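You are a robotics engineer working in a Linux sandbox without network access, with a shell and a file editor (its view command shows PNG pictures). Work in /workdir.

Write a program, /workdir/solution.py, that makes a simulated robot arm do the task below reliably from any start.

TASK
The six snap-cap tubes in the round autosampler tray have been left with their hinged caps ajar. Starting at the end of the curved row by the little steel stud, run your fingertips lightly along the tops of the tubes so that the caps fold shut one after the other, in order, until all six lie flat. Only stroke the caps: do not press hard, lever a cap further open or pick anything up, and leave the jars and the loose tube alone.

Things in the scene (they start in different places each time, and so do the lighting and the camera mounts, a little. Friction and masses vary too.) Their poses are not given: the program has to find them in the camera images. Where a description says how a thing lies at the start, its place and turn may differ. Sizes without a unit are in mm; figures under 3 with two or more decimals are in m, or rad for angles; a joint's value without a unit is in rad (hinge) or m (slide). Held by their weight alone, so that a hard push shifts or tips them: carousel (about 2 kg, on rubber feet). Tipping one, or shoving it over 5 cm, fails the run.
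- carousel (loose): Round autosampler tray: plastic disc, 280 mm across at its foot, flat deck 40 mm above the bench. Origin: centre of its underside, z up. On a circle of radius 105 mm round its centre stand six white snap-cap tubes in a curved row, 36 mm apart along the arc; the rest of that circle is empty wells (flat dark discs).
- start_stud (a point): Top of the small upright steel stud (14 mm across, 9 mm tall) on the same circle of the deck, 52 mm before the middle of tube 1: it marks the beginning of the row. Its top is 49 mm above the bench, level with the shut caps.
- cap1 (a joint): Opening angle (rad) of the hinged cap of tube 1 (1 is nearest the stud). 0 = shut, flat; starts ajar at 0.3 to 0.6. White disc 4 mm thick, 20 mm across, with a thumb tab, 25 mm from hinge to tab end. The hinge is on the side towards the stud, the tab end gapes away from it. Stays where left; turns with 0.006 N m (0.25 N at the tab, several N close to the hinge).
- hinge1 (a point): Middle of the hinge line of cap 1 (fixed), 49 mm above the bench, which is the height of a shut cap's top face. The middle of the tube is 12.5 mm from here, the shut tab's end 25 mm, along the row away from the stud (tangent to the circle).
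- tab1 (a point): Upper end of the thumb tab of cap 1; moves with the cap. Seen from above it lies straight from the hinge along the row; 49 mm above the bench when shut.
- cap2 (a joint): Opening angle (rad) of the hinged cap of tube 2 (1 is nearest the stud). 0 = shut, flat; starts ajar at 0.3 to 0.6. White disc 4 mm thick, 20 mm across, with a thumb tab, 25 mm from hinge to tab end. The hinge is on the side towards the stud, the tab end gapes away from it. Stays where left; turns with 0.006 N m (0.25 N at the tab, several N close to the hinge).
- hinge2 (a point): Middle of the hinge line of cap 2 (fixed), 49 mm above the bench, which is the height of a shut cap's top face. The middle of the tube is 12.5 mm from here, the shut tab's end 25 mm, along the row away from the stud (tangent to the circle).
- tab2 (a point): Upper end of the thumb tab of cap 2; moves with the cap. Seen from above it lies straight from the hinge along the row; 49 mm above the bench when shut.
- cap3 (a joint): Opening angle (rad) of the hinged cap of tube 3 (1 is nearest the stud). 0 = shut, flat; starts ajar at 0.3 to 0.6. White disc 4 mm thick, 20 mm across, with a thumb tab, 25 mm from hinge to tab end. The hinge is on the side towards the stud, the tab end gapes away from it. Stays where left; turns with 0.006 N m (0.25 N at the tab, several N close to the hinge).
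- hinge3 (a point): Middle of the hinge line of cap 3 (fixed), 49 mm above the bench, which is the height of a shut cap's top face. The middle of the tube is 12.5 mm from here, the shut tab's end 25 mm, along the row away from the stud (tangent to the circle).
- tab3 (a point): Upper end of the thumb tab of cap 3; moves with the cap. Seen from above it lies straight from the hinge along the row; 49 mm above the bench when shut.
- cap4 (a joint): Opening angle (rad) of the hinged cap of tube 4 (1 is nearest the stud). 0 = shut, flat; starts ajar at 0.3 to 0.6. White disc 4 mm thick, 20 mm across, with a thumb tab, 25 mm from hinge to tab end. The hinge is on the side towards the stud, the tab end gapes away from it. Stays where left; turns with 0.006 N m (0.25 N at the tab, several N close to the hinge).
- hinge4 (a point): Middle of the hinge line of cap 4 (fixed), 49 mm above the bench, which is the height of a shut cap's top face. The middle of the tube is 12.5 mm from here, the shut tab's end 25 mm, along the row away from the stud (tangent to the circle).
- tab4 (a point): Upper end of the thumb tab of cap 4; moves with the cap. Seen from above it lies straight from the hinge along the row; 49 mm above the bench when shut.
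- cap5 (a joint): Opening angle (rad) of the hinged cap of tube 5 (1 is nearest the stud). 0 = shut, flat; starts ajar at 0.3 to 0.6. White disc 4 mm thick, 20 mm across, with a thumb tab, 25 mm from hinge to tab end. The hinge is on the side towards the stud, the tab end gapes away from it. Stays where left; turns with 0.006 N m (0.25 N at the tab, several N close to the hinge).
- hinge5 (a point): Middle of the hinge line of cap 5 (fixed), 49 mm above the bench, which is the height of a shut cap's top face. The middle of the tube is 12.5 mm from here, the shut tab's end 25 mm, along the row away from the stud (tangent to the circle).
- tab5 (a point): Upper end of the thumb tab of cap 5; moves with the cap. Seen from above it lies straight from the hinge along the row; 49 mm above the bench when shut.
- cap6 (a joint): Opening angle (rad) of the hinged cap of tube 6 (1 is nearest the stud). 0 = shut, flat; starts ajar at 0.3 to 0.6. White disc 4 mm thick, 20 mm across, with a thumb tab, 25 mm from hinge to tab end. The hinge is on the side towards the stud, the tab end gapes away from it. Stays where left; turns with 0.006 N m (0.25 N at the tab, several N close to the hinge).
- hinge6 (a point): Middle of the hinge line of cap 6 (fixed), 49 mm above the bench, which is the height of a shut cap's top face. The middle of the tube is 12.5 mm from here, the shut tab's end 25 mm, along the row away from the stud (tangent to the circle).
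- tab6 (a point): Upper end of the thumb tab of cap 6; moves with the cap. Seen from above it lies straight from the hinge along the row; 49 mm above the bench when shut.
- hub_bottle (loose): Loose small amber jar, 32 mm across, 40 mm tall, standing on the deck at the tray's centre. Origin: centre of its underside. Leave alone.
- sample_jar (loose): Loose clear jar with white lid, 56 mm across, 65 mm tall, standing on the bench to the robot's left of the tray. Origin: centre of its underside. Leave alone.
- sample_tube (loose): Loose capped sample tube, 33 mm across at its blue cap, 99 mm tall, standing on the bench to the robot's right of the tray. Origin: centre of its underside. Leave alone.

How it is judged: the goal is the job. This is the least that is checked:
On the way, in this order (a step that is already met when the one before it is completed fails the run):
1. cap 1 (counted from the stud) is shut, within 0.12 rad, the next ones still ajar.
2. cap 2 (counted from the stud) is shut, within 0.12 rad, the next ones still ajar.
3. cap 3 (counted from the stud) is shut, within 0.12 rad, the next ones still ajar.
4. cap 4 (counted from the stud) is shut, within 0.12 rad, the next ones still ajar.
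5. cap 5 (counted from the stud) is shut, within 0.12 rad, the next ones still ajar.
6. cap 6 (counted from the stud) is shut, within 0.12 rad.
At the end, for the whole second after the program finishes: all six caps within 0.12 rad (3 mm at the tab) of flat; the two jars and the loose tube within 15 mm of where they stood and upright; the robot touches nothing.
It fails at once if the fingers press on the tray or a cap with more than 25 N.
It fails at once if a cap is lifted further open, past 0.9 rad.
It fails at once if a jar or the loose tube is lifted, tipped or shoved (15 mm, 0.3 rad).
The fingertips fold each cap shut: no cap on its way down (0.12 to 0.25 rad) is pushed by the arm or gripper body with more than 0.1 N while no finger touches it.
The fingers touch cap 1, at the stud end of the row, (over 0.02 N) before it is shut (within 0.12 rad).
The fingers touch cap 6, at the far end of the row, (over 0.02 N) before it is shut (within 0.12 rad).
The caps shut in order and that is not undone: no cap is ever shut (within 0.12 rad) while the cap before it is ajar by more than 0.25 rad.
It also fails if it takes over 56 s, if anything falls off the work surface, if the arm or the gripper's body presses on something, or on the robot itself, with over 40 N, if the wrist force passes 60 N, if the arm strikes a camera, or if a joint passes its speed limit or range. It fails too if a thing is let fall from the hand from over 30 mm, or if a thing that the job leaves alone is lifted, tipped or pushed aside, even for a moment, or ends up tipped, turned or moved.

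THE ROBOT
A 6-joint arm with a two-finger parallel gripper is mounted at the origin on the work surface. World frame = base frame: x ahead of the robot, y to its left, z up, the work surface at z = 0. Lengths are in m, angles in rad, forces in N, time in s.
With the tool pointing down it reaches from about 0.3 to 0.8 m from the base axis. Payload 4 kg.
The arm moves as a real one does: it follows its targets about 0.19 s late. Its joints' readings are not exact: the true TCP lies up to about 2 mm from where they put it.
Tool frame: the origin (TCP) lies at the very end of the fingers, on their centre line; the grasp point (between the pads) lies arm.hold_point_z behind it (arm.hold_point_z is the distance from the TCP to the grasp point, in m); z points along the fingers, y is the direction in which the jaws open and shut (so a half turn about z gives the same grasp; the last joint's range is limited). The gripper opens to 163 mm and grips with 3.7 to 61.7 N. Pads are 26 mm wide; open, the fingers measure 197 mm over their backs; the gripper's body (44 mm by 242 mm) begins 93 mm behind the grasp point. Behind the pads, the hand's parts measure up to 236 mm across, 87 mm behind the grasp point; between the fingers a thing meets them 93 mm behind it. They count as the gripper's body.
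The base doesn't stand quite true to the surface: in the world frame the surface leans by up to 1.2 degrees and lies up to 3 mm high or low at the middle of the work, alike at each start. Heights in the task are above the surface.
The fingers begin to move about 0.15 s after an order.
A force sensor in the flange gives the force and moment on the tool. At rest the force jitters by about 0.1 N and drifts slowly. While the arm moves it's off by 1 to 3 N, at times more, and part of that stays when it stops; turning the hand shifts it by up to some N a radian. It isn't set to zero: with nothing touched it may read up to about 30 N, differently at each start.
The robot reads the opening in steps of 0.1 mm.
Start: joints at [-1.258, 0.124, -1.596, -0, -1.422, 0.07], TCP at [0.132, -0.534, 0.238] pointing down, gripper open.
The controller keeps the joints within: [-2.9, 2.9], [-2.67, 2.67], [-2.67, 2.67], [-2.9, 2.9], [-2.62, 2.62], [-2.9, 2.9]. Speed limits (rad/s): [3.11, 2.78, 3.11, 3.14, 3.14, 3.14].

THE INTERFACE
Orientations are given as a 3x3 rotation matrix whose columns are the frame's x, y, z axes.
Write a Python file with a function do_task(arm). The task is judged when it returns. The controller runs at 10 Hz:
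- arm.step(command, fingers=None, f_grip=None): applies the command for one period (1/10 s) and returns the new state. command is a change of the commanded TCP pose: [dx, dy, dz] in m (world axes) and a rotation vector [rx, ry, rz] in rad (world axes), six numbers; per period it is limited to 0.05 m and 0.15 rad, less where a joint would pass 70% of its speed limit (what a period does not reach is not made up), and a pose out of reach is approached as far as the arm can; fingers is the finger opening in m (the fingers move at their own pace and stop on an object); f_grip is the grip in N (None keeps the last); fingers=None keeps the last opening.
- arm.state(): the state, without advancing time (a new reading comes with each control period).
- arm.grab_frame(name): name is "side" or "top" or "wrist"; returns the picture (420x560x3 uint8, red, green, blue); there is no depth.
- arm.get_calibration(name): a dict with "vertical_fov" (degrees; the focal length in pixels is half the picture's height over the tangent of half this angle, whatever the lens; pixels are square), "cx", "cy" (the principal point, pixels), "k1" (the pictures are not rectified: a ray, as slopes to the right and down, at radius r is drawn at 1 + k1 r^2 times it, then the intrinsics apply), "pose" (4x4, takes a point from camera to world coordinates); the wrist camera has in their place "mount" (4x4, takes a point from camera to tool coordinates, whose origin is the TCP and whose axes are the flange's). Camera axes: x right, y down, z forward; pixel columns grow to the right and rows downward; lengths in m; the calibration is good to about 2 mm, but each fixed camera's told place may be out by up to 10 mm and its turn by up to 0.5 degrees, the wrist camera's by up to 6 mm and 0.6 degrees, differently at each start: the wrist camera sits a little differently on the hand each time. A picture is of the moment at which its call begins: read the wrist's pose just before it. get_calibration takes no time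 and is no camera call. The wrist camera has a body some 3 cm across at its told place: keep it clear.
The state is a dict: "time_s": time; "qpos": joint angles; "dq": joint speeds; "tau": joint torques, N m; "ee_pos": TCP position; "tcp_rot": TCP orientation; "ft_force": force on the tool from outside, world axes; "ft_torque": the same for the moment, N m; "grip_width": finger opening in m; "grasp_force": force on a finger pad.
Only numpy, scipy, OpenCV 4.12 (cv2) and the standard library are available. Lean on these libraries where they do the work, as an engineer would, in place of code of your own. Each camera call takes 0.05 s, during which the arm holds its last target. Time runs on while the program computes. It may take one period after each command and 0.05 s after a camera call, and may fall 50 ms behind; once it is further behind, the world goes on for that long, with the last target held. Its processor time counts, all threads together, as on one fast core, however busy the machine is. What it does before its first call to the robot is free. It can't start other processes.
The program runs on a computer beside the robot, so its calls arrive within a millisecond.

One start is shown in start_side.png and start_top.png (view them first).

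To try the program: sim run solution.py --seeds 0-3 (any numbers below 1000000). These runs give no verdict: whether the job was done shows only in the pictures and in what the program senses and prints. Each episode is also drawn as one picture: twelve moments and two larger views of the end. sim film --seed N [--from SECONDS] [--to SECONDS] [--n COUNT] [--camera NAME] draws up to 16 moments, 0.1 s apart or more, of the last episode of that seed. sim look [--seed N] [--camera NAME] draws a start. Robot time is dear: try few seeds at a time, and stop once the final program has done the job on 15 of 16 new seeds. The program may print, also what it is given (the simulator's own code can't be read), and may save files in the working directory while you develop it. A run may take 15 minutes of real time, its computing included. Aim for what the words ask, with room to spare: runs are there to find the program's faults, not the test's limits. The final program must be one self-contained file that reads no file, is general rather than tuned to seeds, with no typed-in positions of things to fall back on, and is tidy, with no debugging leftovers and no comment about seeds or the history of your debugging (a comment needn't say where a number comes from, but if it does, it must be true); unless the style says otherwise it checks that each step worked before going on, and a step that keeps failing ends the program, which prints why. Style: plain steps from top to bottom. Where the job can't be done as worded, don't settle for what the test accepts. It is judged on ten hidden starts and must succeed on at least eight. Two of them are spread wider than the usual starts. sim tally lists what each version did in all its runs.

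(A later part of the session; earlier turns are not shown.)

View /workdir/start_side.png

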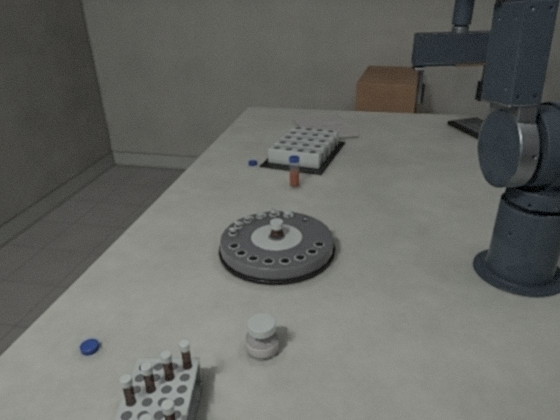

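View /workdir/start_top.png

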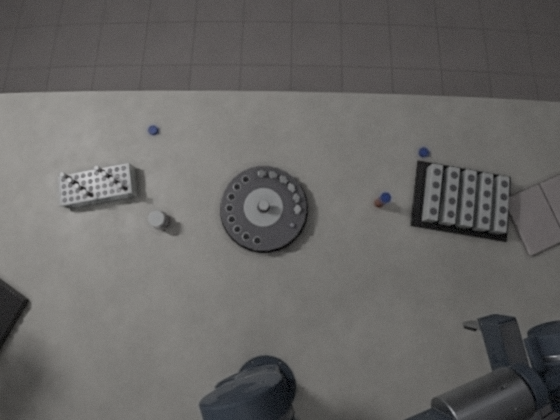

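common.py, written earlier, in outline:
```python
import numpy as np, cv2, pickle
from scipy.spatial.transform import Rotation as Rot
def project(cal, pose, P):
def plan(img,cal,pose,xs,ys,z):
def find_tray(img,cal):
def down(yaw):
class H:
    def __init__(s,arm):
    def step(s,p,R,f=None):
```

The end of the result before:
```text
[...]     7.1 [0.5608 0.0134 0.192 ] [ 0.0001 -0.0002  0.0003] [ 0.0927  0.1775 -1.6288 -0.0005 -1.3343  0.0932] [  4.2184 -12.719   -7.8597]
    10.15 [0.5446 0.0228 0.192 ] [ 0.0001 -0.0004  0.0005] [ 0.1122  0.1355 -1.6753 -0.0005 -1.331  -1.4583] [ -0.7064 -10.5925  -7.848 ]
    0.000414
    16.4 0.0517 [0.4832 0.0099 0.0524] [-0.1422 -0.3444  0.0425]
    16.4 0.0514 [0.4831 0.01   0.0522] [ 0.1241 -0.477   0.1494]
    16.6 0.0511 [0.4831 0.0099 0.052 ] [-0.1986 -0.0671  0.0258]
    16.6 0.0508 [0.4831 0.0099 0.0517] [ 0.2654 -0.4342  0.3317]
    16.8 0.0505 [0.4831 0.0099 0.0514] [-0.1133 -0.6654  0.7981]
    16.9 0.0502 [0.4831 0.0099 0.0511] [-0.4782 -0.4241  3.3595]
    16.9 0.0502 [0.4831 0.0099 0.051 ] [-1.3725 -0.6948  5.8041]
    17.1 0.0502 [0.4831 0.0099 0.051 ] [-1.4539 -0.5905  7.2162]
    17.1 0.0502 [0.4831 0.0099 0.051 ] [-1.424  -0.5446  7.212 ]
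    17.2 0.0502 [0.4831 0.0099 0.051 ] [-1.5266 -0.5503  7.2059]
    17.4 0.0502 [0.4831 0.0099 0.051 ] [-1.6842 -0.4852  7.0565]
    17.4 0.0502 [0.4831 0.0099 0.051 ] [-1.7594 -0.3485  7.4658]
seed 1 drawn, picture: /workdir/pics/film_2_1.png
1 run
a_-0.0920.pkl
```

```bash
cd /workdir; python3 -c "
import cv2,numpy as np,pickle
D=pickle.load(open('d/a_-0.0920.pkl','rb'))
ims=[v[1] for v in D['v']]+[D['side']]
cv2.imwrite('m.png',np.vstack([np.hstack(ims[0:3]),np.hstack(ims[3:6])])[...,::-1])"
```

View /workdir/m.png

View /workdir/pics/film_2_1.png

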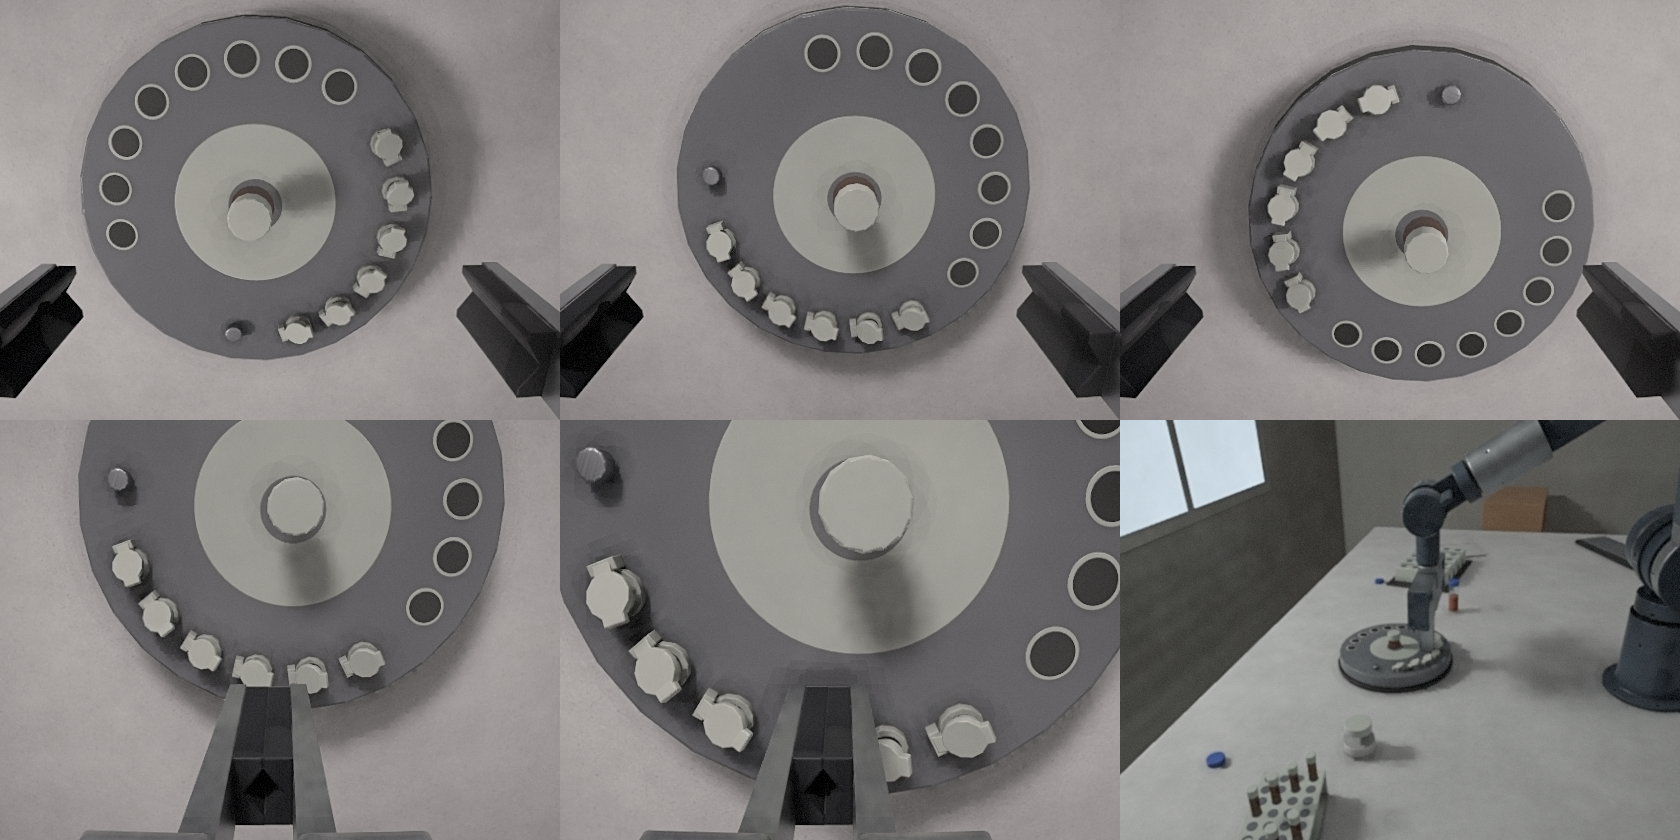

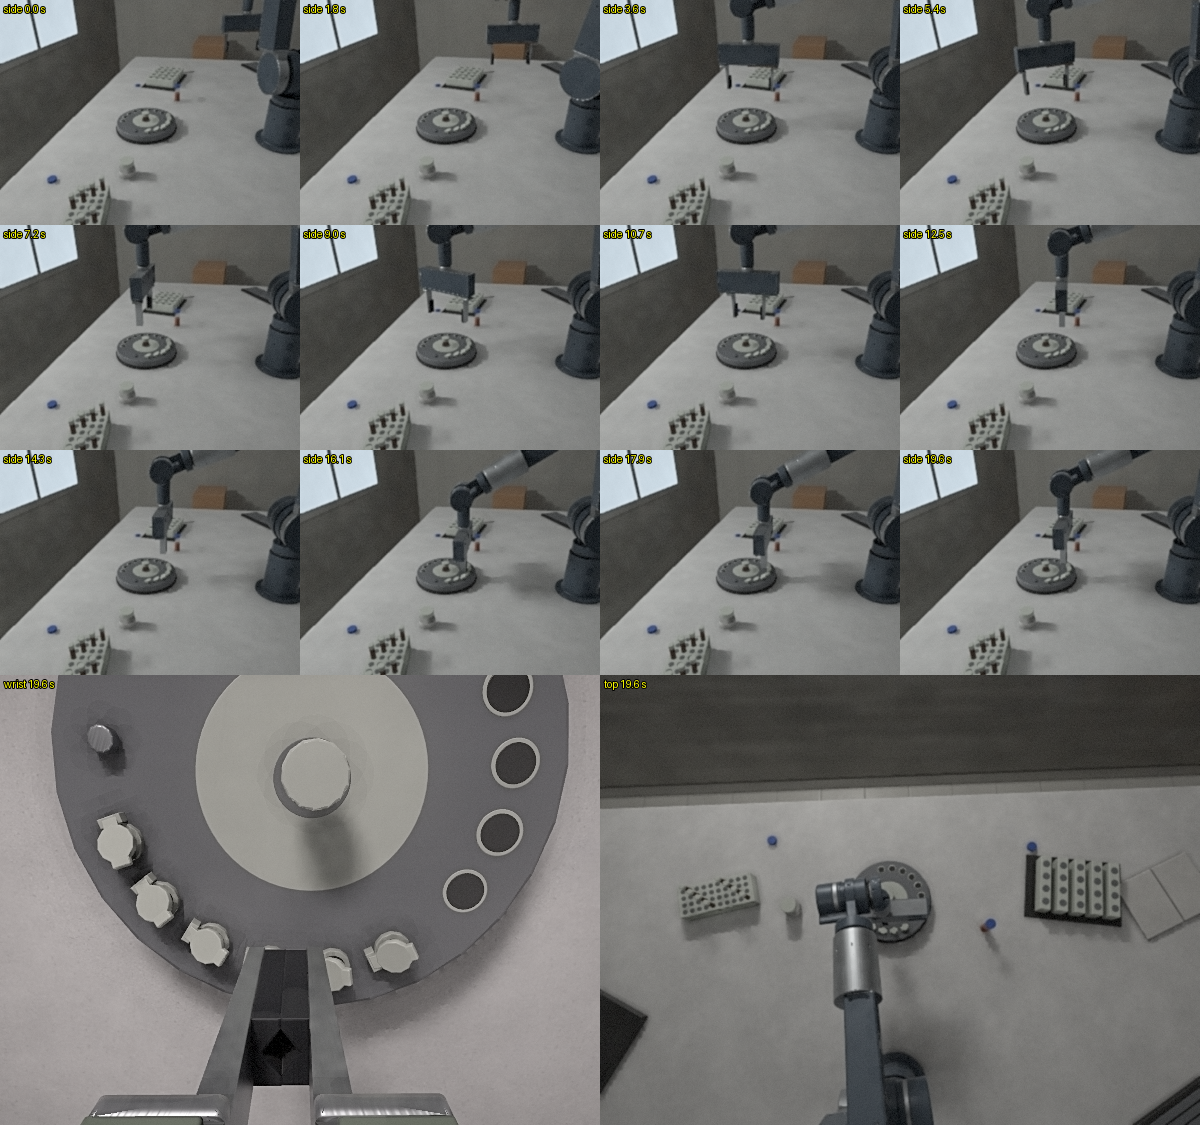

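```bash
cd /workdir; cat > solution.py <<'E'
"""Stroke the six snap caps of the autosampler tray shut, starting at the stud.

The top camera finds the tray and the wrist camera measures it. The closed
fingertips feel the stud for the height of a shut cap, then run along the row,
folding each cap down until they feel it rest on its tube.
"""
import cv2
import numpy as np
from scipy.ndimage import maximum_filter
from scipy.optimize import least_squares
from scipy.spatial.transform import Rotation

PERIOD = 0.1

# The tray (m). "Along" is arc length on the row's circle, from the middle of tube 1.
DECK_HEIGHT = 0.040
CAP_RISE = 0.009            # shut caps and the stud's top, above the deck
TRAY_RADIUS = 0.138
HUB_RADIUS = 0.060          # pale disc in the middle of the deck
WELL_RADIUS = 0.0105
WELL_RIM_RADIUS = 0.0127
ROW_RADIUS = 0.105
PITCH = 0.036
CAP_COUNT = 6
STUD_ALONG = -0.052

# Looking.
VIEW_DISTANCE = 0.35

# The stroke. Heights are those of the fingertips above a shut cap.
GLIDE_HEIGHT = 0.003        # passes over a hinge, so the cap is met where it turns easily
FEEL_HEIGHT = 0.001         # from here down the fingers feel for the shut cap
GLIDE_SPEED = 0.020
FEEL_SPEED = 0.007
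SINK_SPEED = 0.0015
TOUCH_FORCE = 1.5
FORCE_LIMIT = 12.0


class StepFailed(Exception):
    """A step did not work; the message says why."""


# ---------------------------------------------------------------- the hand

class Hand:
    """Moves the TCP to absolute poses by keeping track of the commanded one."""

    def __init__(self, arm):
        self.arm = arm
        self.state = arm.state()
        self.position = self.state["ee_pos"].copy()
        self.rotation = self.state["tcp_rot"].copy()

    def step(self, position, rotation, fingers=None):
        turn = Rotation.from_matrix(rotation @ self.rotation.T).as_rotvec()
        self.state = self.arm.step(np.r_[position - self.position, turn], fingers=fingers)
        self.position, self.rotation = position, rotation

    def hold(self, periods):
        """Stay in place and return the mean force on the tool."""
        forces = []
        for _ in range(periods):
            self.step(self.position, self.rotation)
            forces.append(self.state["ft_force"])
        return np.mean(forces, axis=0)

    def move(self, position, rotation, fingers=None, speed=0.3, turn_speed=1.2):
        """Move in a straight line, turning the way that joint 6 allows, and check the arrival."""
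        start, start_rotation = self.position, self.rotation
        yaw = yaw_of(start_rotation, start)
        spin = yaw_of(rotation, position) - yaw
        lean = Rotation.from_matrix(rotation @ about_z(-spin) @ start_rotation.T
                                    if False else rotation @ (about_z(spin) @ start_rotation).T).as_rotvec()
        duration = 1.5 * max(np.linalg.norm(position - start) / speed, abs(spin) / turn_speed)
        for u in np.linspace(0, 1, int(duration / PERIOD) + 4)[1:]:
            u = u * u * (3 - 2 * u)
            turned = Rotation.from_rotvec(u * lean).as_matrix() @ about_z(u * spin) @ start_rotation
            self.step(start + u * (position - start), turned, fingers)
        self.hold(5)
        miss = np.linalg.norm(self.state["ee_pos"] - position)
        if miss > 0.004:
            raise StepFailed(f"the arm stopped {miss * 1000:.0f} mm from its target")
E
cat > vis.py <<'E'
from common import *
import sys
from scipy.ndimage import maximum_filter
D=pickle.load(open(sys.argv[1],'rb'))
cal=D['cal']['wrist']
c,_=find_tray(D['top'],D['cal']['top'])
out=[]
for st,img in D['v'][:3]:
    T=np.eye(4);T[:3,:3]=st['tcp_rot'];T[:3,3]=st['ee_pos']
    pose=T@cal['mount']; k=np.arange(-340,341)*0.0005
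    g=plan(cv2.cvtColor(img,cv2.COLOR_RGB2GRAY),cal,pose,c[0]+k,c[1]+k,0.04)
    out.append(g)
    kk=np.arange(-32,33)*0.0005; r=np.hypot(*np.meshgrid(kk,kk))
    t=np.interp(r,[0.0102,0.0108,0.0124,0.013],[0,1,1,0.4]).astype(np.float32)
    s=cv2.matchTemplate(g.astype(np.float32),t,cv2.TM_CCOEFF_NORMED)
    J,I=np.nonzero((s==maximum_filter(s,31))&(s>0.4))
    print(np.c_[c[0]+k[I+32],c[1]+k[J+32],s[J,I]])
    b=np.argmax(s[J,I]); p=g[J[b]:J[b]+65,I[b]:I[b]+65]
    print([(round(x*1000,1),int(p[abs(r-x)<0.00025].mean())) for x in np.arange(0.008,0.016,0.0005)])
cv2.imwrite('m.png',np.hstack(out))
E
python3 vis.py d/a_-0.0920.pkl
```

View /workdir/m.png

```text
[[ 0.5765 -0.104   0.9616]
 [ 0.5405 -0.1     0.969 ]
 [ 0.612  -0.095   0.9783]
 [ 0.508  -0.0845  0.9586]
 [ 0.6425 -0.075   0.9755]
 [ 0.6645 -0.0455  0.9652]
 [ 0.675  -0.011   0.9494]
 [ 0.674   0.026   0.9506]
 [ 0.582   0.1055  0.4428]]
[(np.float64(8.0), 62), (np.float64(8.5), 60), (np.float64(9.0), 58), (np.float64(9.5), 57), (np.float64(10.0), 62), (np.float64(10.5), 98), (np.float64(11.0), 144), (np.float64(11.5), 160), (np.float64(12.0), 156), (np.float64(12.5), 133), (np.float64(13.0), 104), (np.float64(13.5), 94), (np.float64(14.0), 95), (np.float64(14.5), 96), (np.float64(15.0), 97), (np.float64(15.5), 98)]
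[[ 0.569  -0.105   0.9635]
 [ 0.533  -0.101   0.9645]
 [ 0.6045 -0.096   0.9647]
 [ 0.5    -0.086   0.957 ]
 [ 0.6345 -0.076   0.9739]
 [ 0.6565 -0.047   0.9707]
 [ 0.667  -0.0125  0.9697]
 [ 0.6655  0.024   0.9804]]
[(np.float64(8.0), 60), (np.float64(8.5), 58), (np.float64(9.0), 56), (np.float64(9.5), 53), (np.float64(10.0), 61), (np.float64(10.5), 97), (np.float64(11.0), 140), (np.float64(11.5), 155), (np.float64(12.0), 152), (np.float64(12.5), 129), (np.float64(13.0), 102), (np.float64(13.5), 90), (np.float64(14.0), 90), (np.float64(14.5), 92), (np.float64(15.0), 93), (np.float64(15.5), 94)]
[[ 0.57   -0.1125  0.9562]
 [ 0.534  -0.109   0.9694]
 [ 0.6055 -0.104   0.97  ]
 [ 0.501  -0.0935  0.9638]
 [ 0.636  -0.084   0.9633]
 [ 0.6575 -0.055   0.9664]
 [ 0.6685 -0.02    0.965 ]
 [ 0.667   0.016   0.9746]]
[(np.float64(8.0), 65), (np.float64(8.5), 64), (np.float64(9.0), 62), (np.float64(9.5), 61), (np.float64(10.0), 72), (np.float64(10.5), 108), (np.float64(11.0), 148), (np.float64(11.5), 164), (np.float64(12.0), 161), (np.float64(12.5), 139), (np.float64(13.0), 115), (np.float64(13.5), 101), (np.float64(14.0), 99), (np.float64(14.5), 101), (np.float64(15.0), 102), (np.float64(15.5), 103)]
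```

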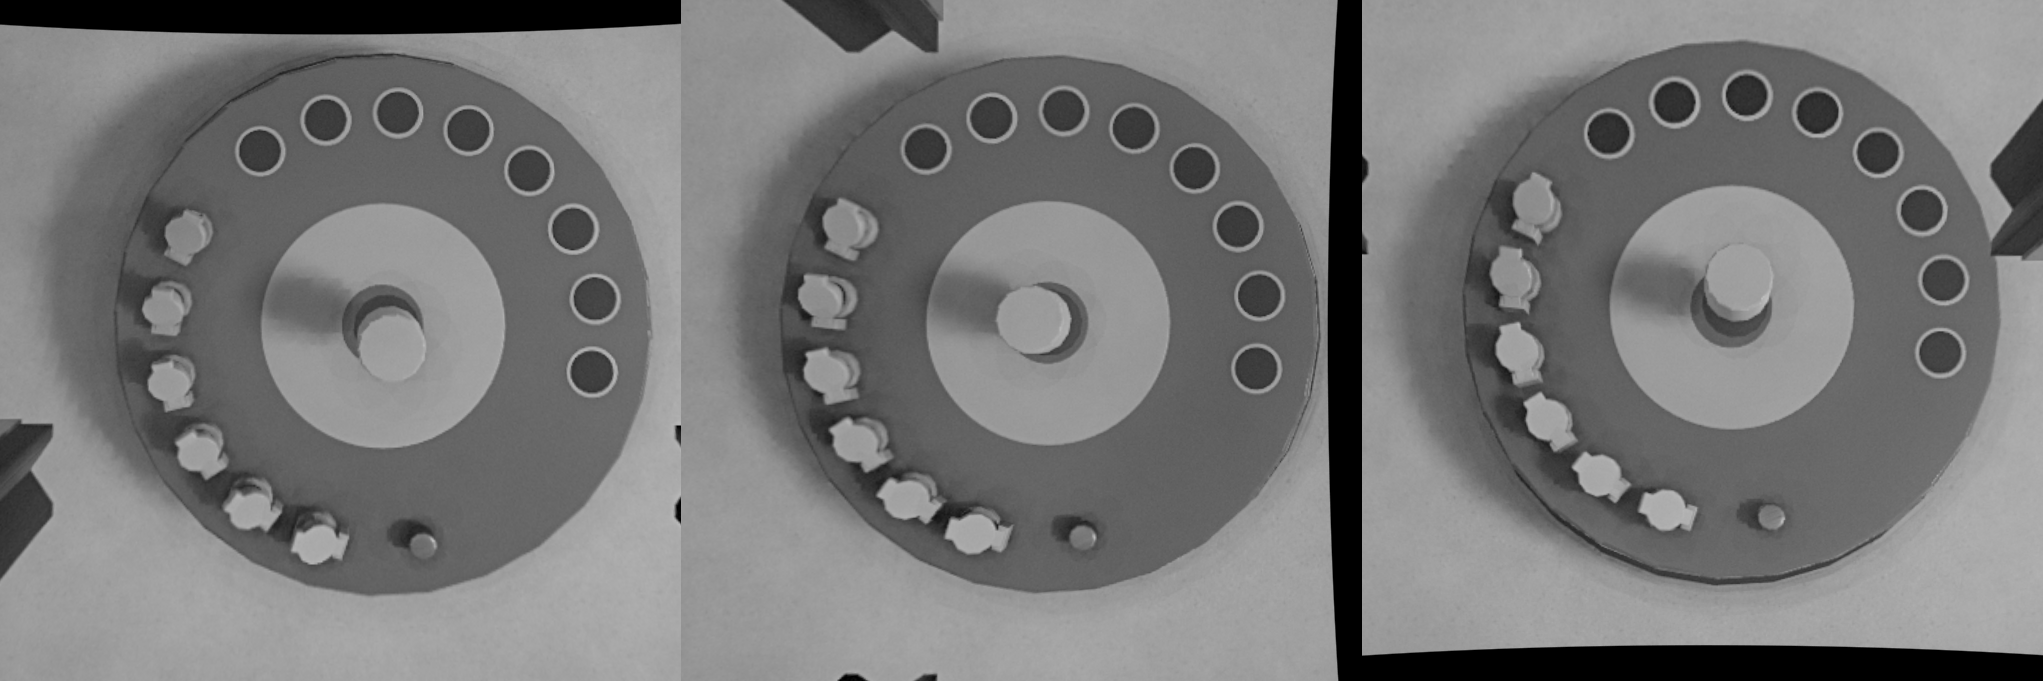

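```bash
cd /workdir; cat > solution.py <<'E'
"""Stroke the six snap caps of the autosampler tray shut, starting at the stud.

The top camera finds the tray and the wrist camera measures it. The closed
fingertips feel the stud for the height of a shut cap, then run along the row,
folding each cap down until they feel it rest on its tube.
Lengths are in m, angles in rad, forces in N.
"""
from dataclasses import dataclass

import cv2
import numpy as np
from scipy.ndimage import map_coordinates, maximum_filter
from scipy.optimize import least_squares
from scipy.spatial.transform import Rotation

PERIOD = 0.1

# The tray. "Along" is arc length on the row's circle, from the middle of tube 1.
DECK_HEIGHT = 0.040
CAP_RISE = 0.009            # shut caps and the stud's top, above the deck
AJAR_RISE = 0.014           # the middle of a cap that is ajar, above the deck
TRAY_RADIUS = 0.138
HUB_RADIUS = 0.060          # the pale disc in the middle of the deck
ROW_RADIUS = 0.105
CAPS_ALONG = 0.036 * np.arange(6)
STUD_ALONG = -0.052

# Looking.
VIEW_DISTANCE = 0.36
LOOK_TRIES = 3

# Touching. Heights are those of the fingertips above a shut cap.
CLEAR_HEIGHT = 0.070        # above the jar in the middle of the tray
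STUD_SEARCH = 0.010         # the stud is felt for this far above and below where it was seen
GLIDE_HEIGHT = 0.003        # over a hinge, so that the cap is met where it turns easily
FEEL_HEIGHT = 0.001         # from here down the fingers feel for the shut cap
FEEL_DEPTH = 0.002          # and this far below its expected height they give up
STROKE_SPEED = 0.012
SINK_SPEED = 0.0015
STUD_SPEED = 0.0025
TOUCH_FORCE = 1.2
FORCE_LIMIT = 12.0


class StepFailed(Exception):
    """A step did not work; the message says why."""


# ------------------------------------------------------------------ the hand

def pointing_down(yaw):
    """Tool orientation with the fingers straight down and the x axis at the given heading."""
    c, s = np.cos(yaw), np.sin(yaw)
    return np.array([[c, s, 0], [s, -c, 0], [0, 0, -1.0]])


class Hand:
    """Moves the TCP, fingers down, to absolute targets. Yaw is not wrapped."""

    def __init__(self, arm):
        self.arm = arm
        self.state = arm.state()
        self.position = self.state["ee_pos"].copy()
        self.rotation = self.state["tcp_rot"].copy()
        self.yaw = np.arctan2(self.rotation[1, 0], self.rotation[0, 0])

    def step(self, position, yaw, fingers=None):
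        """Command a pose for one period and return the force on the tool."""
        rotation = pointing_down(yaw)
        turn = Rotation.from_matrix(rotation @ self.rotation.T).as_rotvec()
        self.state = self.arm.step(np.r_[position - self.position, turn], fingers=fingers)
        self.position, self.rotation, self.yaw = position, rotation, yaw
        return self.state["ft_force"]

    def hold(self, periods):
        """Stay in place and return the mean force on the tool."""
        return np.mean([self.step(self.position, self.yaw) for _ in range(periods)], axis=0)

    def move(self, position, yaw, fingers=None, speed=0.35, turn_speed=1.3):
        """Move smoothly in a straight line, settle, and check the arrival."""
        start, start_yaw = self.position, self.yaw
        duration = 1.5 * max(np.linalg.norm(position - start) / speed,
                             abs(yaw - start_yaw) / turn_speed)
        for u in np.linspace(0, 1, int(duration / PERIOD) + 4)[1:]:
            u = u * u * (3 - 2 * u)
            self.step(start + u * (position - start), start_yaw + u * (yaw - start_yaw), fingers)
        self.hold(5)
        miss = np.linalg.norm(self.state["ee_pos"] - position)
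        if miss > 0.004:
            raise StepFailed(f"the arm stopped {miss * 1000:.0f} mm from its target")

    def lift(self):
        self.move(self.position + [0, 0, CLEAR_HEIGHT], self.yaw, speed=0.12)


# ------------------------------------------------------------------ the cameras

def transform(rotation, position):
    pose = np.eye(4)
    pose[:3, :3], pose[:3, 3] = rotation, position
    return pose


@dataclass
class View:
    """A grey picture with the lens and the pose of the camera that took it."""
    grey: np.ndarray
    lens: dict
    pose: np.ndarray

    def project(self, points):
        """Pixels at which world points (..., 3) are drawn."""
        local = (points - self.pose[:3, 3]) @ self.pose[:3, :3]
        slopes = local[..., :2] / local[..., 2:]
        focal = self.grey.shape[0] / 2 / np.tan(np.radians(self.lens["vertical_fov"]) / 2)
        stretch = 1 + self.lens["k1"] * (slopes ** 2).sum(-1, keepdims=True)
        return focal * stretch * slopes + [self.lens["cx"], self.lens["cy"]]

    def sample(self, points):
        """Brightness of the picture at a grid of world points (rows, columns, 3)."""
        pixels = self.project(points).astype(np.float32)
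        return cv2.remap(self.grey, pixels, None, cv2.INTER_LINEAR)

    def match_rings(self, middle, reach, cell, radii, shades):
        """Correlate a round pattern with the deck's plane; return scores and their world points."""
        margin = round(radii[-1] / cell)
        count = round(reach / cell) + margin
        offsets = cell * np.arange(-count, count + 1)
        x, y = np.meshgrid(middle[0] + offsets, middle[1] + offsets)
        points = np.dstack([x, y, np.full_like(x, DECK_HEIGHT)])
        offsets = cell * np.arange(-margin, margin + 1)
        pattern = np.interp(np.hypot(*np.meshgrid(offsets, offsets)), radii, shades)
        scores = cv2.matchTemplate(self.sample(points), pattern.astype(np.float32),
                                   cv2.TM_CCOEFF_NORMED)
        return scores, points[margin:-margin, margin:-margin]


def take_view(arm, camera):
    lens, state = arm.get_calibration(camera), arm.state()
    if camera == "wrist":
        pose = transform(state["tcp_rot"], state["ee_pos"]) @ lens["mount"]
    else:
        pose = lens["pose"]
    grey = cv2.cvtColor(arm.grab_frame(camera), cv2.COLOR_RGB2GRAY).astype(np.float32)
    return View(grey, lens, pose)


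def view_from_above(hand, centre, yaw):
    """Aim the wrist camera at the middle of the deck and take a picture."""
    mount = pointing_down(yaw) @ hand.arm.get_calibration("wrist")["mount"][:3]
    hand.move(centre - VIEW_DISTANCE * mount[:, 2] - mount[:, 3], yaw)
    return take_view(hand.arm, "wrist")


# ------------------------------------------------------------------ the tray

@dataclass
class Tray:
    """The deck's pose and, once found, where the row begins and which way it runs."""
    centre: np.ndarray
    lean: np.ndarray
    first_angle: float = 0.0
    direction: int = 1

    def on_circle(self, angle, rise=0.0, radius=ROW_RADIUS):
        local = np.broadcast_arrays(radius * np.cos(angle), radius * np.sin(angle), rise)
        return self.centre + np.stack(local, axis=-1) @ self.lean.T

    def angle(self, along):
        return self.first_angle + self.direction * along / ROW_RADIUS

    def point(self, along, height):
        """The point on the row at a given height above the shut caps."""
        return self.on_circle(self.angle(along), CAP_RISE + height)

    def yaw(self, along):
        """Hand yaw with the jaws across the row, in the half turn that suits joint 6."""
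        bearing = np.arctan2(self.centre[1], self.centre[0])
        half_turns = round((self.angle(CAPS_ALONG.mean()) + np.pi / 2 - bearing) / np.pi)
        return self.angle(np.clip(along, 0, CAPS_ALONG[-1])) + np.pi / 2 - half_turns * np.pi


def angle_between(a, b):
    return np.abs((a - b + np.pi) % (2 * np.pi) - np.pi)


def find_centre(view, middle, reach, cell):
    """Middle of the deck, found as a dark ring between the pale hub and the bench."""
    radii = [HUB_RADIUS - cell, HUB_RADIUS + cell, TRAY_RADIUS - cell, TRAY_RADIUS + cell, 0.16]
    scores, points = view.match_rings(middle, reach, cell, radii, [1, 0, 0, 1, 1])
    if scores.max() < 0.4:
        raise StepFailed("the tray is not to be seen")
    return points[np.unravel_index(scores.argmax(), scores.shape)]


def find_wells(view, centre):
    """Angles about the centre, and pixels, of the empty wells: dark discs with pale rims."""
    scores, points = view.match_rings(centre, ROW_RADIUS + 0.015, 0.0005,
                                      [0.0101, 0.0107, 0.0122, 0.0128, 0.016], [0, 1, 1, 0.4, 0.4])
    on_circle = np.abs(np.linalg.norm(points - centre, axis=-1) - ROW_RADIUS) < 0.010
    peaks = (scores == maximum_filter(scores, 31)) & (scores > 0.7) & on_circle
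    wells = []
    for row, column in np.argwhere(peaks):
        weights = scores[row - 3:row + 4, column - 3:column + 4] - 0.75 * scores[row, column]
        wells.append(np.average(points[row - 3:row + 4, column - 3:column + 4].reshape(-1, 3),
                                axis=0, weights=weights.clip(0).ravel()))
    if len(wells) < 5:
        raise StepFailed(f"only {len(wells)} empty wells are to be seen")
    offsets = np.array(wells) - centre
    return np.arctan2(offsets[:, 1], offsets[:, 0]), view.project(np.array(wells))


def fit_deck(views, centres):
    """Fit the deck's pose and the camera's mounting error to the wells in two views.

    Returns the tray, the wells' angles on it, and the views with corrected poses.
    """
    (angles, pixels), (other_angles, other_pixels) = map(find_wells, views, centres)
    first, second = np.nonzero(angle_between(angles[:, None], other_angles) < 0.12)
    if len(first) < 5:
        raise StepFailed("the two wrist pictures show different wells")
    seen = np.array([pixels[first], other_pixels[second]])

    def unpack(x):
        tray = Tray(x[:3], Rotation.from_rotvec([x[3], x[4], 0]).as_matrix())
        error = transform(Rotation.from_rotvec(x[5:8]).as_matrix(), x[8:11])
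        return tray, x[11:], [View(view.grey, view.lens, view.pose @ error) for view in views]

    def misses(x):
        tray, well_angles, corrected = unpack(x)
        return np.ravel([view.project(tray.on_circle(well_angles)) for view in corrected] - seen)

    guess = np.r_[np.mean(centres, axis=0), np.zeros(8), angles[first]]
    spread = np.r_[0.05, 0.05, 0.003, [0.015] * 2, [0.006] * 3, [0.003] * 3, np.ones(len(first))]
    pixel_noise = 0.15
    x = least_squares(lambda x: np.r_[misses(x) / pixel_noise, (x - guess) / spread],
                      guess, x_scale=spread).x
    if np.abs(misses(x)).max() > 1.5:
        raise StepFailed("the wells do not fit the tray's circle")
    return unpack(x)


def find_row(tray, well_angles, views):
    """Find the six white caps on the circle, and the end at which the stud stands."""
    angles = np.radians(np.arange(0, 360, 0.25))
    radii = ROW_RADIUS + np.linspace(-0.007, 0.007, 15)[:, None]
    band = np.mean([view.sample(tray.on_circle(angles, AJAR_RISE, radii)) for view in views],
                   axis=(0, 1))

    def brightness(along):
        """For every possible place of the row's first cap, the brightness this far along."""
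        return np.interp(angles + along[:, None] / ROW_RADIUS, angles, band, period=2 * np.pi)

    caps = np.mean([brightness(CAPS_ALONG + d) for d in np.linspace(-0.010, 0.010, 21)], axis=0)
    gaps = brightness(np.r_[-0.018, CAPS_ALONG + 0.018])
    best = (caps.mean(0) + caps.min(0) - gaps.mean(0)).argmax()
    if caps[:, best].min() < 1.1 * np.median(gaps[:, best]):
        raise StepFailed("the row of six caps is not to be seen")

    # One end of the row is followed by the wells; at the other the stud stands in their place.
    ends = [Tray(tray.centre, tray.lean, angles[best], 1),
            Tray(tray.centre, tray.lean, angles[best] + CAPS_ALONG[-1] / ROW_RADIUS, -1)]
    free = [end for end in ends
            if ROW_RADIUS * angle_between(well_angles, end.angle(STUD_ALONG)).min() > 0.025]
    if len(free) != 1:
        raise StepFailed("it is not clear at which end of the row the stud stands")
    return free[0]


def locate_tray(hand):
    """Find the tray roughly from the top, then measure it from two views half a turn apart."""
    centre = find_centre(take_view(hand.arm, "top"), (0.55, 0.0), 0.30, 0.004)
    bearing = np.arctan2(centre[1], centre[0])
    yaws = [bearing - np.pi / 2, bearing + np.pi / 2]
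    for attempt in range(LOOK_TRIES):
        try:
            views, centres = [], []
            for yaw in yaws:
                views.append(view_from_above(hand, centre, yaw))
                centre = find_centre(views[-1], centre, 0.05, 0.002)
                centres.append(centre)
            return find_row(*fit_deck(views, centres))
        except StepFailed as failure:
            if attempt == LOOK_TRIES - 1:
                raise
            print(f"Looking again: {failure}.")
            yaws = [yaw + 0.3 for yaw in reversed(yaws)]


# ------------------------------------------------------------------ the stroke

def height_above_row(hand, tray):
    """Height of the fingertips above the shut caps' plane, as the cameras placed it."""
    return (hand.state["ee_pos"] - tray.centre) @ tray.lean[:, 2] - CAP_RISE


def feel_stud(hand, tray):
    """Lower the closed fingers on to the stud; return the height at which they touch."""
    yaw = tray.yaw(STUD_ALONG)
    hand.move(tray.point(STUD_ALONG, CLEAR_HEIGHT), yaw, fingers=0.0)
    hand.move(tray.point(STUD_ALONG, STUD_SEARCH), yaw, speed=0.12)
    if hand.state["grip_width"] > 0.003:
        raise StepFailed("the fingers did not close")
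    lifts = [hand.hold(3)[2]] * 6
    for height in np.arange(STUD_SEARCH, -STUD_SEARCH, -STUD_SPEED * PERIOD):
        lifts.append(hand.step(tray.point(STUD_ALONG, height), yaw)[2])
        if lifts[-1] - np.median(lifts[-7:-2]) > TOUCH_FORCE:
            level = height_above_row(hand, tray)
            hand.step(tray.point(STUD_ALONG, level + GLIDE_HEIGHT), yaw)
            hand.hold(3)
            return level
    raise StepFailed("the stud was not felt where it was seen")


def stroke_cap(hand, tray, number, along, level):
    """Run on from `along` over one cap until it is felt to lie on its tube.

    `level` is the height at which a shut cap is expected. Returns how far along
    the row the fingers have come, and the height at which the cap was felt.
    """
    middle = CAPS_ALONG[number - 1]
    stride = STROKE_SPEED * PERIOD
    forces = []

    def advance(along, height):
        forces.append(hand.step(tray.point(along, level + height), tray.yaw(along)))
        if len(forces) > 4 and np.linalg.norm(forces[-1] - forces[3]) > FORCE_LIMIT:
            raise StepFailed(f"the fingers met too much resistance at cap {number}")

    # Pass over the hinge, then slope down so that the fingers' front edge folds the cap.
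    while along < middle - 0.008:
        along += stride
        advance(along, np.interp(along - middle, [-0.019, -0.008], [GLIDE_HEIGHT, FEEL_HEIGHT]))

    # Keep going and sink gently: a shut cap is a firm stop, unlike one that still turns.
    free = np.median(forces[-4:], axis=0)
    for height in np.arange(FEEL_HEIGHT, -FEEL_DEPTH, -SINK_SPEED * PERIOD):
        along = min(along + stride, middle + 0.007)
        advance(along, height)
        if forces[-1][2] - free[2] > TOUCH_FORCE:
            return along, height_above_row(hand, tray)
    raise StepFailed(f"cap {number} was not felt to shut")


def do_task(arm):
    hand = Hand(arm)
    try:
        tray = locate_tray(hand)
    except StepFailed as failure:
        print(f"Stopped before touching anything: {failure}.")
        return

    try:
        along, level = STUD_ALONG, feel_stud(hand, tray)
        for number in range(1, len(CAPS_ALONG) + 1):
            along, felt = stroke_cap(hand, tray, number, along, level)
            print(f"Cap {number} is shut ({(felt - level) * 1000:+.1f} mm from the expected height).")
            level = felt
    except StepFailed as failure:
        print(f"Stopped: {failure}.")
    hand.lift()
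E
cat > off.py <<'E'
import solution as S, pickle, sys, cv2, numpy as np, time
np.set_printoptions(precision=4,suppress=True,linewidth=160)
D=pickle.load(open('d/a_-0.0920.pkl','rb'))
g=lambda i:cv2.cvtColor(i,cv2.COLOR_RGB2GRAY).astype(np.float32)
c=S.find_centre(S.View(g(D['top']),D['cal']['top'],D['cal']['top']['pose']),(0.55,0),0.3,0.004);print(c)
L=D['cal']['wrist']
V=[S.View(g(i),L,S.transform(s['tcp_rot'],s['ee_pos'])@L['mount']) for s,i in D['v'][:3]]
for pr in ((0,2),(0,1),(1,2)):
    t0=time.time()
    vs=[V[i] for i in pr]; cs=[S.find_centre(v,c,0.05,0.002) for v in vs]
    t,a,cv=S.fit_deck(vs,cs); r=S.find_row(t,a,cv)
    print(cs,r.centre,r.lean[:,2],r.first_angle,r.direction,np.sort(((a-r.first_angle)%(2*np.pi))*105),time.time()-t0)
E
python3 off.py
```

```text
[0.546 0.008 0.04 ]
Traceback (most recent call last):
  File "/workdir/off.py", line 11, in <module>
    t,a,cv=S.fit_deck(vs,cs); r=S.find_row(t,a,cv)
           ~~~~~~~~~~^^^^^^^
  File "/workdir/solution.py", line 218, in fit_deck
    (angles, pixels), (other_angles, other_pixels) = map(find_wells, views, centres)
    ^^^^^^^^^^^^^^^^^^^^^^^^^^^^^^^^^^^^^^^^^^^^^^
  File "/workdir/solution.py", line 208, in find_wells
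    raise StepFailed(f"only {len(wells)} empty wells are to be seen")
solution.StepFailed: only 2 empty wells are to be seen
```

```bash
cd /workdir; cat >> off.py <<'E'
E
sed -i 's/^    t,a,cv=/    print(cs)\n    t,a,cv=/' off.py; python3 off.py 2>&1 | head -3; python3 - <<'E'
exec(open('/workdir/off.py').read().split('for pr')[0])
for v in V:
    s,p=v.match_rings(c,0.05,0.002,[.058,.062,.136,.14,.16],[1,0,0,1,1]); print(s.max(),p[np.unravel_index(s.argmax(),s.shape)])
    s,p=v.match_rings(c,0.14,0.0005,[0.0101, 0.0107, 0.0122, 0.0128, 0.016], [0, 1, 1, 0.4, 0.4]); m=(s==S.maximum_filter(s,31))&(s>.6); print(s[m],p[m])
E
```

```text
[0.546 0.008 0.04 ]
[array([0.562, 0.016, 0.04 ]), array([ 0.556, -0.004,  0.04 ])]
Traceback (most recent call last):
[0.546 0.008 0.04 ]
0.54463404 [0.562 0.016 0.04 ]
[0.958  0.9607 0.9645 0.9567 0.9688 0.9508 0.9287 0.9272] [[ 0.577  -0.104   0.04  ]
 [ 0.5405 -0.1     0.04  ]
 [ 0.612  -0.095   0.04  ]
 [ 0.508  -0.0845  0.04  ]
 [ 0.6425 -0.075   0.04  ]
 [ 0.6645 -0.0455  0.04  ]
 [ 0.675  -0.011   0.04  ]
 [ 0.674   0.026   0.04  ]]
0.6098 [0.54  0.002 0.04 ]
[0.9621 0.9545 0.9552 0.9494 0.9712 0.9614 0.95   0.9677] [[ 0.569  -0.105   0.04  ]
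 [ 0.533  -0.101   0.04  ]
 [ 0.6045 -0.096   0.04  ]
 [ 0.5    -0.086   0.04  ]
 [ 0.6345 -0.076   0.04  ]
 [ 0.6565 -0.047   0.04  ]
 [ 0.667  -0.0125  0.04  ]
 [ 0.6655  0.024   0.04  ]]
0.6997757 [ 0.556 -0.004  0.04 ]
[0.9545 0.9608 0.9595 0.9578 0.9557 0.9555 0.9498 0.9632] [[ 0.57   -0.1125  0.04  ]
 [ 0.534  -0.109   0.04  ]
 [ 0.6055 -0.104   0.04  ]
 [ 0.501  -0.0935  0.04  ]
 [ 0.636  -0.084   0.04  ]
 [ 0.6575 -0.055   0.04  ]
 [ 0.6685 -0.02    0.04  ]
 [ 0.667   0.016   0.04  ]]
```

```bash
cd /workdir; python3 - <<'E'
s=open('solution.py').read()
a=s.index('def find_centre'); b=s.index('    first, second = np.nonzero')
s=s[:a]+'''def find_centre(view):
    """Rough middle of the deck: a dark ring between the pale hub and the bench."""
    radii = [HUB_RADIUS - 0.003, HUB_RADIUS + 0.003, TRAY_RADIUS - 0.003, TRAY_RADIUS + 0.003]
    scores, points = view.match_rings(REACH_MIDDLE, 0.35, 0.004, radii, [1, 0, 0, 1])
    if scores.max() < 0.4:
        raise StepFailed("the tray is not to be seen")
    return points[np.unravel_index(scores.argmax(), scores.shape)]


def find_wells(view, rough_centre):
    """Find the empty wells, dark discs with pale rims.

    Returns the centre of their circle, their angles about it and their pixels.
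    """
    scores, points = view.match_rings(rough_centre, ROW_RADIUS + 0.050, 0.0005,
                                      [0.0101, 0.0107, 0.0122, 0.0128, 0.016], [0, 1, 1, 0.4, 0.4])
    peaks = (scores == maximum_filter(scores, 31)) & (scores > 0.75)
    wells = []
    for row, column in np.argwhere(peaks[3:-3, 3:-3]):
        patch = np.s_[row:row + 7, column:column + 7]
        weights = (scores[patch] - 0.75 * scores[patch].max()).clip(0)
        wells.append(np.average(points[patch].reshape(-1, 3), axis=0, weights=weights.ravel()))
    if len(wells) < 5:
        raise StepFailed(f"only {len(wells)} empty wells are to be seen")
    wells = np.array(wells)
    circle = least_squares(lambda xy: np.linalg.norm(wells[:, :2] - xy, axis=1) - ROW_RADIUS,
                           rough_centre[:2], loss="cauchy", f_scale=0.003)
    centre, wells = np.r_[circle.x, DECK_HEIGHT], wells[np.abs(circle.fun) < 0.004]
    offsets = wells - centre
    return centre, np.arctan2(offsets[:, 1], offsets[:, 0]), view.project(wells)


def fit_deck(views, sightings):
    """Fit the deck's pose and the camera's mounting error to the wells in two views.

    Returns the tray, the wells' angles on it, and the views with corrected poses.
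    """
    centres, (angles, other_angles), (pixels, other_pixels) = zip(*sightings)
'''+s[b:]
s=s.replace('''find_centre(take_view(hand.arm, "top"), (0.55, 0.0), 0.30, 0.004)''','''find_centre(take_view(hand.arm, "top"))''')
s=s.replace('''            views, centres = [], []''','''            views, sightings = [], []''')
s=s.replace('''                centre = find_centre(views[-1], centre, 0.05, 0.002)
                centres.append(centre)
            return find_row(*fit_deck(views, centres))''','''                sightings.append(find_wells(views[-1], centre))
                centre = sightings[-1][0]
            return find_row(*fit_deck(views, sightings))''')
s=s.replace('''VIEW_DISTANCE = 0.36''','''REACH_MIDDLE = (0.55, 0.0)  # the tray is searched for all over the arm's reach ahead of it
VIEW_DISTANCE = 0.36''')
s=s.replace('map_coordinates, ','')
open('solution.py','w').write(s)
s=open('off.py').read()
s=s.replace(",(0.55,0),0.3,0.004","").replace("S.find_centre(v,c,0.05,0.002)","S.find_wells(v,c)").replace("    print(cs)\n","").replace("print(cs,","print(")
open('off.py','w').write(s)
E
python3 off.py
for s in $(seq 7 30); do sim look --seed $s --camera top; done | tail -1
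python3 - <<'E'
exec(open('/workdir/off.py').read().split('for pr')[0])
import glob
ims=[]
for i in list(range(1,7))+list(range(8,32)):
    im=cv2.imread(f'pics/look_{i}.png'); v=S.View(g(im[...,::-1].copy()),D['cal']['top'],D['cal']['top']['pose'])
    s,p=v.match_rings(S.REACH_MIDDLE,.35,.004,[.057,.063,.135,.141],[1,0,0,1]); c=S.find_centre(v)
    print(i,c,s.max().round(2),s[np.linalg.norm(p-c,axis=-1)>.1].max().round(2))
    u=v.project(c); cv2.drawMarker(im,tuple(int(round(x)) for x in u),(0,0,255),markerSize=12); ims.append(im[70:330,130:430])
cv2.imwrite('m.png',np.vstack([np.hstack(ims[i:i+6]) for i in range(0,30,6)]))
E
```

View /workdir/m.png

```text
[0.55  0.008 0.04 ]
[ 0.5655 -0.0018  0.0426] [-0.0046 -0.0094  0.9999] 1.8631389765039468 1 [234.8624 270.8779 306.8843 342.8948 378.8525 414.8718 450.8663 486.8465] 0.743826150894165
[ 0.5655 -0.0018  0.0425] [-0.0056 -0.0058  1.    ] 1.8762289458939043 1 [233.5116 269.5218 305.5445 341.4754 377.4389 413.4471 449.4366 485.4323] 0.38708019256591797
[ 0.5655 -0.0018  0.0426] [-0.0044 -0.0096  0.9999] 1.8762289458939043 1 [233.5063 269.5098 305.5042 341.5021 377.4871 413.4785 449.5125 485.4806] 0.3718874454498291
picture: /workdir/pics/look_31.png
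[0.55  0.008 0.04 ]
1 [0.55  0.008 0.04 ] 0.66 0.21
2 [0.63  0.024 0.04 ] 0.68 0.32
3 [ 0.442 -0.008  0.04 ] 0.68 0.32
4 [ 0.666 -0.052  0.04 ] 0.7 0.31
5 [ 0.618 -0.04   0.04 ] 0.67 0.24
6 [ 0.566 -0.056  0.04 ] 0.72 0.34
8 [0.562 0.008 0.04 ] 0.68 0.35
9 [0.51  0.144 0.04 ] 0.63 0.26
10 [0.574 0.068 0.04 ] 0.62 0.27
11 [ 0.61 -0.08  0.04] 0.65 0.27
12 [0.614 0.076 0.04 ] 0.69 0.25
13 [0.626 0.088 0.04 ] 0.58 0.34
14 [0.602 0.184 0.04 ] 0.61 0.26
15 [0.65 0.1  0.04] 0.58 0.28
16 [ 0.594 -0.004  0.04 ] 0.72 0.3
17 [0.526 0.028 0.04 ] 0.66 0.25
18 [ 0.494 -0.104  0.04 ] 0.78 0.35
19 [0.586 0.064 0.04 ] 0.61 0.28
20 [0.65  0.072 0.04 ] 0.67 0.28
21 [0.51  0.116 0.04 ] 0.72 0.3
22 [0.57  0.036 0.04 ] 0.71 0.21
23 [0.558 0.008 0.04 ] 0.74 0.24
24 [0.67  0.132 0.04 ] 0.56 0.29
25 [ 0.442 -0.032  0.04 ] 0.71 0.28
26 [ 0.45  -0.128  0.04 ] 0.7 0.28
27 [ 0.578 -0.108  0.04 ] 0.73 0.31
28 [ 0.562 -0.076  0.04 ] 0.7 0.23
29 [0.53  0.184 0.04 ] 0.56 0.35
30 [ 0.554 -0.072  0.04 ] 0.69 0.28
31 [ 0.466 -0.04   0.04 ] 0.72 0.27
```

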